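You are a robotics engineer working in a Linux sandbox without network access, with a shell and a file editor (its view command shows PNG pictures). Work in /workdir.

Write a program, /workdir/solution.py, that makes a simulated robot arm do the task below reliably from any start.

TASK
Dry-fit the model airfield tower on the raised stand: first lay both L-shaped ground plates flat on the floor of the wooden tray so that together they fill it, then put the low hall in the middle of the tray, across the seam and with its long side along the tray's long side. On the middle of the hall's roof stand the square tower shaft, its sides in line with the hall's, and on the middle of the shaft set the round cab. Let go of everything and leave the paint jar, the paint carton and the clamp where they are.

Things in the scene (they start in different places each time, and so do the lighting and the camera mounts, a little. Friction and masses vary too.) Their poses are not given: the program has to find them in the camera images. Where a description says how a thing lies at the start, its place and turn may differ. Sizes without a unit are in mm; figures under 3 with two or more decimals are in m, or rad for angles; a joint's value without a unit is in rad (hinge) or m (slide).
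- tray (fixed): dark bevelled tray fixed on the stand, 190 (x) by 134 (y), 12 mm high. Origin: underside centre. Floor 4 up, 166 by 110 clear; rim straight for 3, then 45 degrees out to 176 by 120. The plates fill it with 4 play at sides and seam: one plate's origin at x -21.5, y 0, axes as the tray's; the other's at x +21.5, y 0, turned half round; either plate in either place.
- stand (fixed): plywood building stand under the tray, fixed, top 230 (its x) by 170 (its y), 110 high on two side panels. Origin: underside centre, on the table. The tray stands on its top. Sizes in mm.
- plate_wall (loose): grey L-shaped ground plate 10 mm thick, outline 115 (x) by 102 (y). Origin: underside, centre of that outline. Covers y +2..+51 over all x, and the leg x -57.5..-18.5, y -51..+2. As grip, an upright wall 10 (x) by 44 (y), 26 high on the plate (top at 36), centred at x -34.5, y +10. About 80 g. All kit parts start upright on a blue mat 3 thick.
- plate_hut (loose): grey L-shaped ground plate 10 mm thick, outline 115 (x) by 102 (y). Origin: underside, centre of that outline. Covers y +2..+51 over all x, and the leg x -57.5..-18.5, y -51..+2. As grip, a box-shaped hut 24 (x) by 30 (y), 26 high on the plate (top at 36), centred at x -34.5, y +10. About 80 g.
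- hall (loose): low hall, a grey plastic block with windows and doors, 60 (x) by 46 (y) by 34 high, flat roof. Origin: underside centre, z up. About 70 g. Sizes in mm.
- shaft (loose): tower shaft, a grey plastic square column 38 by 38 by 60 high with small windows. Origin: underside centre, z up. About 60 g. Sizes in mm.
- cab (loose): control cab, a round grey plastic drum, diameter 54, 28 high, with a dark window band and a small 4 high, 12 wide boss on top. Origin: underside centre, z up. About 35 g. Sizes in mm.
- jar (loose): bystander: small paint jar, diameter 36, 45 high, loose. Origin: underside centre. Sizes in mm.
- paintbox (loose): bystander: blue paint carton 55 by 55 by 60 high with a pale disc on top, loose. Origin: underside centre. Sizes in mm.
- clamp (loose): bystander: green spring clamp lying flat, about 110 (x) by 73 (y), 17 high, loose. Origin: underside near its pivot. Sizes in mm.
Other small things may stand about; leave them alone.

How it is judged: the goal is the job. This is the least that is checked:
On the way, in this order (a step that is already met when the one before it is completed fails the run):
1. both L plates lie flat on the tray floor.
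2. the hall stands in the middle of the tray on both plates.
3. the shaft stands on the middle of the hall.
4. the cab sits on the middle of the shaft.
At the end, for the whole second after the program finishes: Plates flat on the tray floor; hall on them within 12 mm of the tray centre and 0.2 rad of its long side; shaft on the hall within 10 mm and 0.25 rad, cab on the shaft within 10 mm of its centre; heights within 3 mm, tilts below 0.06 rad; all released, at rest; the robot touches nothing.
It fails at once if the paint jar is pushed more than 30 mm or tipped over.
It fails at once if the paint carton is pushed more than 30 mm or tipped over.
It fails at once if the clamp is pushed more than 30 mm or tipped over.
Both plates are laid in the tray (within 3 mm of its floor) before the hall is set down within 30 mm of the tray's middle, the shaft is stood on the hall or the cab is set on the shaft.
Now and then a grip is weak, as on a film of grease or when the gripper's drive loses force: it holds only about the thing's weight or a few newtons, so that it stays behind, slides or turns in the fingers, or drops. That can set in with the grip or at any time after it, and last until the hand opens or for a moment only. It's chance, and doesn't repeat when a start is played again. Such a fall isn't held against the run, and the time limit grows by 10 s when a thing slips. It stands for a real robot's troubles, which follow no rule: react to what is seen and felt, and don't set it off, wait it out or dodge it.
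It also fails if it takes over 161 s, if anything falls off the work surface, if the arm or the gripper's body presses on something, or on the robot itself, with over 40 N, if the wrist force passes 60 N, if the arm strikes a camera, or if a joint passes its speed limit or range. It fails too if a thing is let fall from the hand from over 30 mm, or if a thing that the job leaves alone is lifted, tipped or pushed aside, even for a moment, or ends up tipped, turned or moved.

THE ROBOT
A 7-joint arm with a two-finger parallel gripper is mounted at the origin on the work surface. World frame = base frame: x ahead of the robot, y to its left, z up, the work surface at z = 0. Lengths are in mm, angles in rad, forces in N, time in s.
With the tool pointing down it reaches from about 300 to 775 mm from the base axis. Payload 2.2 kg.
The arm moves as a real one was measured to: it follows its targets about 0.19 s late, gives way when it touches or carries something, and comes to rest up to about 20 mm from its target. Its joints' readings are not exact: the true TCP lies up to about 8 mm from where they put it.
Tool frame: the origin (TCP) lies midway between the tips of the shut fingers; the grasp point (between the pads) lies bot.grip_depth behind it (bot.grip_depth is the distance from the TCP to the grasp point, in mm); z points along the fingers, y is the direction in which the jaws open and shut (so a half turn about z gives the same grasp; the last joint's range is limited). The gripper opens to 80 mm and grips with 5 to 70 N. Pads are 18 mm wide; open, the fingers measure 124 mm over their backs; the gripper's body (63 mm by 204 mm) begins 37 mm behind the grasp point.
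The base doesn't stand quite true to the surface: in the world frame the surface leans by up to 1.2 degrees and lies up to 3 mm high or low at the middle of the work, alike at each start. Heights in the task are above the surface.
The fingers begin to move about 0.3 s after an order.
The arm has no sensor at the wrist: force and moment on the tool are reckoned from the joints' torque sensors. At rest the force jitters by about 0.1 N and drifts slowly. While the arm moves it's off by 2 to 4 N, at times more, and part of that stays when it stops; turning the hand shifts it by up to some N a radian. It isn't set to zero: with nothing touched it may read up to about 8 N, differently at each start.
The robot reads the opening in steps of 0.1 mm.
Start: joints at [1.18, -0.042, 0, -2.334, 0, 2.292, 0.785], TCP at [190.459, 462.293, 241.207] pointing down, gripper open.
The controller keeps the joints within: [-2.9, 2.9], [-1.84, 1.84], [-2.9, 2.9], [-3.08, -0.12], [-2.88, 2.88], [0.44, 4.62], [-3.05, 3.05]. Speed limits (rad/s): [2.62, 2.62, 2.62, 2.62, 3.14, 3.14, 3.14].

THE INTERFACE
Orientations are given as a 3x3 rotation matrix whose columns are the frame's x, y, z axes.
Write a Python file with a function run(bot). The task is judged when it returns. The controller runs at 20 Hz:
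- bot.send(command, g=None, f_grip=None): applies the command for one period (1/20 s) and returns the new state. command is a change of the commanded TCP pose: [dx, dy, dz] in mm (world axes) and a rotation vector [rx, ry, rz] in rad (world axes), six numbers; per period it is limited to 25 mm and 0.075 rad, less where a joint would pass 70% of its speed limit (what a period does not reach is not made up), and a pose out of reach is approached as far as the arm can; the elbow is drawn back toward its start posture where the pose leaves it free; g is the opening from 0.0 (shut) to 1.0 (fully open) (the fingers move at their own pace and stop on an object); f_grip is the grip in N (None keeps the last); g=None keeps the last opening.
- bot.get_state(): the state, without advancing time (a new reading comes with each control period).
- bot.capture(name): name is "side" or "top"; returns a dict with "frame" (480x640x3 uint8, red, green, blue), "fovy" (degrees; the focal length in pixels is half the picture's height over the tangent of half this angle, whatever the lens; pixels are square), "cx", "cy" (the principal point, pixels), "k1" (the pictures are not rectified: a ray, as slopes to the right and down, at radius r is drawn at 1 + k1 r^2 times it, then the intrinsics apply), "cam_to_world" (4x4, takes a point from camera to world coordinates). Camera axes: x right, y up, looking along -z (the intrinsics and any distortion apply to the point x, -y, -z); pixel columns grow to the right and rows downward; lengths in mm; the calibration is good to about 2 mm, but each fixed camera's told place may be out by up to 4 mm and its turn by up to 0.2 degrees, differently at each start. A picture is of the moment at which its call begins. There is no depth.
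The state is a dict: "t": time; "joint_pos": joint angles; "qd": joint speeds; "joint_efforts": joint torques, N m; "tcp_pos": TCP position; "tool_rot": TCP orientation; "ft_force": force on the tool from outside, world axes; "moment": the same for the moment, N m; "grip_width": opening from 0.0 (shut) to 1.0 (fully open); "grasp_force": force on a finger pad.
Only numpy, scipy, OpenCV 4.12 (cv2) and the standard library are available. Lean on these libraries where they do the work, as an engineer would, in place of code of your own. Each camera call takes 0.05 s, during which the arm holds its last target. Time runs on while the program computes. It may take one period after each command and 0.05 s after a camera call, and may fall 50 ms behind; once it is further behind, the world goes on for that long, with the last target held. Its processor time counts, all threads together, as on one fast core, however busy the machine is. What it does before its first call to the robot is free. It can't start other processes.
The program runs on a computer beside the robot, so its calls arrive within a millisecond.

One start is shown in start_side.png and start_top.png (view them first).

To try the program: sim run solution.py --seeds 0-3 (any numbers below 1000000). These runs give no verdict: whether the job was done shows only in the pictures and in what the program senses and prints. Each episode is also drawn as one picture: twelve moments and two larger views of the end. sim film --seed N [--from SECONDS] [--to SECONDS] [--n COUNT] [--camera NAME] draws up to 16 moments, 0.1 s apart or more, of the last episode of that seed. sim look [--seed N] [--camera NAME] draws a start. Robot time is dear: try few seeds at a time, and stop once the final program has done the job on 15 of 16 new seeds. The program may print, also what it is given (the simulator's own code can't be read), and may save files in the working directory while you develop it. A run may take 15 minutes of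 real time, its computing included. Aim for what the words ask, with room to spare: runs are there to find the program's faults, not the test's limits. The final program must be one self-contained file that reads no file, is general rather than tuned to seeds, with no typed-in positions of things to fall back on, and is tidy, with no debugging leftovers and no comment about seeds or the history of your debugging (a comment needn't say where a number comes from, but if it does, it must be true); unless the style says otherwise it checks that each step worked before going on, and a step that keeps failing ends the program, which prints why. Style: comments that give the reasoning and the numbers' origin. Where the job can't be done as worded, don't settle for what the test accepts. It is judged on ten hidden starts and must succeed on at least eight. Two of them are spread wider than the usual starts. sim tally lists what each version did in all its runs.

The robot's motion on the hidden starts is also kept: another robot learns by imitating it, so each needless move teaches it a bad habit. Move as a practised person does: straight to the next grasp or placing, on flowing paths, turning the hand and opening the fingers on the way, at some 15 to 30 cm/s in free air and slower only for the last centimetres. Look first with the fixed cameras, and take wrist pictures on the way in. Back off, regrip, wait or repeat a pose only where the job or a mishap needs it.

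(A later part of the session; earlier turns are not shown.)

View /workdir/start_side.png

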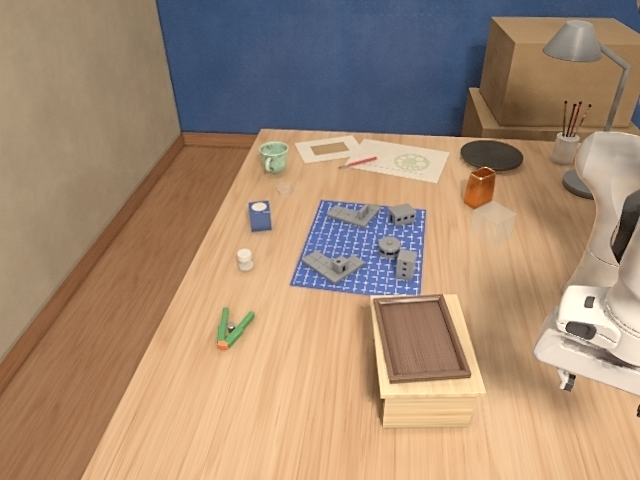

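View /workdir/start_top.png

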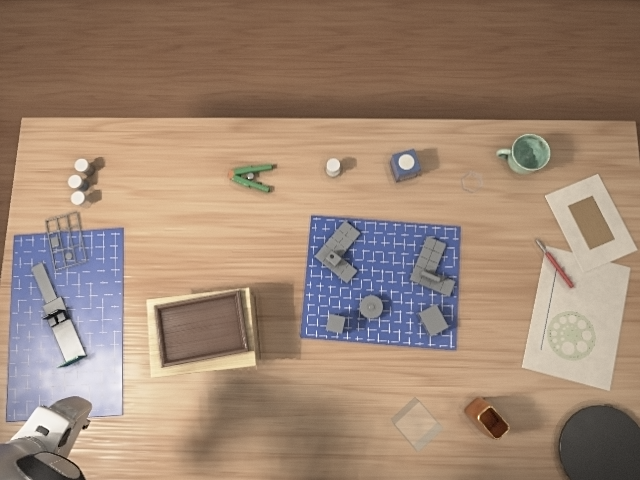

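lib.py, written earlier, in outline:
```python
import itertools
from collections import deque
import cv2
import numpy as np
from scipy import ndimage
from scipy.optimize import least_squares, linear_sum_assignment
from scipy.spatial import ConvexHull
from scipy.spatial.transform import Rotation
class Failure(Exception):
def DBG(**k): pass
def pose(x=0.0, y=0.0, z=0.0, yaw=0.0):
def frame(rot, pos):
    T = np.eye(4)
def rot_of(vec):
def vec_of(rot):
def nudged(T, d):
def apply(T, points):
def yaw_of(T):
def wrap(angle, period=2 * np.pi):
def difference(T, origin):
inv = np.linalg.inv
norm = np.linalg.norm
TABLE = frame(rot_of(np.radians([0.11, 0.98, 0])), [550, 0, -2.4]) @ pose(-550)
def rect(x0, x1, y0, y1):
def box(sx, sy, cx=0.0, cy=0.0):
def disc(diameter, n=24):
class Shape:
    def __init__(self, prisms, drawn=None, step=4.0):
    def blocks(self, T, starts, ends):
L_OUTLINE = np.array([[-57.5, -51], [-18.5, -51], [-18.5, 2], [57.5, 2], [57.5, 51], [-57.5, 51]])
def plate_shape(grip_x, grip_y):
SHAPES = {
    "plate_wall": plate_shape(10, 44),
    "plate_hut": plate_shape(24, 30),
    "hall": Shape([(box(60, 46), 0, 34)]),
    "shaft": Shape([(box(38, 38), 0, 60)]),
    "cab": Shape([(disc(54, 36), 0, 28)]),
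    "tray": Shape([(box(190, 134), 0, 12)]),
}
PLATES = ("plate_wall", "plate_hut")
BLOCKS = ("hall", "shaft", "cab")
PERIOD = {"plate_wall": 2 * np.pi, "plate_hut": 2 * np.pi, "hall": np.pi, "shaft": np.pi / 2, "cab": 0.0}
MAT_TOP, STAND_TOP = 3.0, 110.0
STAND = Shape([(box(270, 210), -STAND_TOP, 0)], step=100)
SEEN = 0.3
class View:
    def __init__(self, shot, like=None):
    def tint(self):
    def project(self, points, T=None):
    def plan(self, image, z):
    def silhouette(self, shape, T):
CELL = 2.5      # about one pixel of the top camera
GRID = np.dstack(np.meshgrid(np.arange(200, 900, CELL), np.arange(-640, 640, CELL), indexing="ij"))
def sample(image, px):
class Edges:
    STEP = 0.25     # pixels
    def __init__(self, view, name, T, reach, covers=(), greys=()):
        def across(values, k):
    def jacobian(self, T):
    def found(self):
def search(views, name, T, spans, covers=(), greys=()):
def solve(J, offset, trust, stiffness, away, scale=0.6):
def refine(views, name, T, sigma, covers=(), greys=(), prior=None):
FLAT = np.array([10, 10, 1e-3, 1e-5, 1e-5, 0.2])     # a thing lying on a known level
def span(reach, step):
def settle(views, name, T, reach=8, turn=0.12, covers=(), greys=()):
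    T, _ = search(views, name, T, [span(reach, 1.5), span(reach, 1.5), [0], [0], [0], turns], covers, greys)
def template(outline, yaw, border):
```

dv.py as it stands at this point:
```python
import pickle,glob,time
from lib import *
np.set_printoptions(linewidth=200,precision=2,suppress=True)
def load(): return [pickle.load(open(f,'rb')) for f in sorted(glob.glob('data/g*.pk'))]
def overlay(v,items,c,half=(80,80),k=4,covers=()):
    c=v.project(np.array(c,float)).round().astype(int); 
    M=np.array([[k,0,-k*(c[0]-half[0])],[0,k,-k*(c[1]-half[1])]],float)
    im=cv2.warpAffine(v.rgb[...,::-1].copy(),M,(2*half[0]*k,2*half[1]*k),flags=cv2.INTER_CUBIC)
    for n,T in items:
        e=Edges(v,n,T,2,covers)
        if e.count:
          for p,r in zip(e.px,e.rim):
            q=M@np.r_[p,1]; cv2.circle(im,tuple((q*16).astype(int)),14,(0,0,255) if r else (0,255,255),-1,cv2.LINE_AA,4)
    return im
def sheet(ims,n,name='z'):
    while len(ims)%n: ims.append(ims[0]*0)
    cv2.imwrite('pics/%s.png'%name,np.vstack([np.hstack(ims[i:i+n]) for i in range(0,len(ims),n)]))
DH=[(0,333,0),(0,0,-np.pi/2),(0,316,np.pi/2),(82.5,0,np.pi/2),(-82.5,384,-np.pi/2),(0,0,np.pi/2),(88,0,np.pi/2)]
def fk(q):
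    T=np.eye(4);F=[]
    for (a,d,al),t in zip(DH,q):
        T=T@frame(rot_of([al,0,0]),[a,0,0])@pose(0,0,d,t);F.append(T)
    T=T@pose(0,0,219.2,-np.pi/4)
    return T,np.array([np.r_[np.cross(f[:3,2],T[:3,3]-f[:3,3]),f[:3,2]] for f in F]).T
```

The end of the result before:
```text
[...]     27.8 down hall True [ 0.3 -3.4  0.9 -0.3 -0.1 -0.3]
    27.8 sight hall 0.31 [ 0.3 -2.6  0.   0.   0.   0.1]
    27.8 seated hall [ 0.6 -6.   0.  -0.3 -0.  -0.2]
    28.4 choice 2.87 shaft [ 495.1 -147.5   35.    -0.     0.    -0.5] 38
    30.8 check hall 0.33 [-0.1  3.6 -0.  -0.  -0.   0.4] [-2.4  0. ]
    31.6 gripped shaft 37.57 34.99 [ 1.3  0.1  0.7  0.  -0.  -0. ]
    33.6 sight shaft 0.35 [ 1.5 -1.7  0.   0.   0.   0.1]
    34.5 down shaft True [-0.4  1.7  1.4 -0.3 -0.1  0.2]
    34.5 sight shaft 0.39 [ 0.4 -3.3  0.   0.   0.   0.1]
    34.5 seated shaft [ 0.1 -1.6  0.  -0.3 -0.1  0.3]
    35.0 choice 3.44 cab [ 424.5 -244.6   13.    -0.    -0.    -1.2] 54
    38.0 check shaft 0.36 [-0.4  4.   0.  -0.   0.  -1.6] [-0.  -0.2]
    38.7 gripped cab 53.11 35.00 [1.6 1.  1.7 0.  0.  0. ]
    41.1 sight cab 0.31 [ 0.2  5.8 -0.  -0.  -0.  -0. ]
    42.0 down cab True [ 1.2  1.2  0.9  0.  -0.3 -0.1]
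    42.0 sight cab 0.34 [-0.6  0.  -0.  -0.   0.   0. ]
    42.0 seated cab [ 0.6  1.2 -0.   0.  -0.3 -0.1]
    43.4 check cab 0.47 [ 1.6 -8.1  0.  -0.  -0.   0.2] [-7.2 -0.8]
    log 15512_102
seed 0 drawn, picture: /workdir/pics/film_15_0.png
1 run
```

View /workdir/pics/film_15_0.png

```bash
cd /workdir; cat >> dv.py <<'E'
import lib,sys
ALL={**SHAPES,'BODY':BODY,'FINGER':FINGER,'LIMB':LIMB,'STAND':STAND}
def mkview(t):
    rgb,T,grey,focal,centre,k1=t
    v=View(dict(frame=rgb,fovy=50,cx=0,cy=0,k1=k1,cam_to_world=np.eye(4))); v.T,v.grey,v.focal,v.centre=T,grey,focal,centre; return v
def getlog(tag): return pickle.load(open(sorted(glob.glob('data/r*%s*.pk'%tag))[-1],'rb'))
def fitpic(f,k=5,half=(40,34)):
    t,n,v,T,c,g,guess=f; v=mkview(v); c=[(ALL[a],b) for a,b in c]; g=[(ALL[a],b) for a,b in g]
    im=overlay(v,[(n,T)],apply(T,[0,0,15]),half,k,c,g); cv2.putText(im,'%.1f %s'%(t,n),(4,16),0,.55,(0,255,0),2); return im
E
sed -i 's/k=4,covers=())/k=4,covers=(),greys=())/; s/e=Edges(v,n,T,2,covers)/e=Edges(v,n,T,2,covers,greys)/' dv.py
cat > pf.py <<'E'
from dv import *
sheet([fitpic(f) for tag in sys.argv[1:] for f in getlog(tag)['fits']],5)
E
cat > pt.py <<'E'
from dv import *
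L=getlog(sys.argv[1])['ticks']
t=np.array([l['t'] for l in L]);ref=np.array([l['ref'] for l in L]);E=np.array([difference(l['hand'],hand_pose(l['ref'])) for l in L]);P=np.array([l['hand'][:3,3] for l in L])
sp=np.r_[0,norm(np.diff(P,axis=0),axis=1)/np.diff(t)]
rows=[('z ref/meas',np.c_[ref[:,2],P[:,2]],0,300),('speed',sp[:,None],0,400),('err',E[:,:3],-15,15),('rot err',np.degrees(E[:,3:]),-3,3),('F',np.array([l['ft_force'] for l in L])-L[0]['ft_force'],-15,15),('w,gf',np.array([[l['grip_width']*80,l['grasp_force']] for l in L]),0,80)]
t0,t1=(float(sys.argv[2]),float(sys.argv[3])) if len(sys.argv)>2 else (0,t[-1]); W=1900;H=230;out=[]
for n,Y,lo,hi in rows:
    im=np.full((H,W,3),255,np.uint8)
    for x in range(int(t0),int(t1)+1): X=int((x-t0)/(t1-t0)*W); cv2.line(im,(X,0),(X,H),(225,)*3); cv2.putText(im,str(x),(X,H-3),0,.35,(0,0,0))
    for y in np.linspace(0,H,7): cv2.line(im,(0,int(y)),(W,int(y)),(200,)*3)
    for y,c in zip(Y.T,[(0,0,255),(0,160,0),(255,0,0)]): cv2.polylines(im,[np.c_[(t-t0)/(t1-t0)*W,(hi-y)/(hi-lo)*H].astype(np.int32)],False,c,1,cv2.LINE_AA)
    cv2.putText(im,'%s %s..%s'%(n,lo,hi),(3,14),0,.5,(0,0,0)); im[-1]=0; out.append(im)
cv2.imwrite('pics/y.png',np.vstack(out))
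E
python3 pf.py 15512; python3 pt.py 15512
```

View /workdir/pics/z.png

View /workdir/pics/y.png

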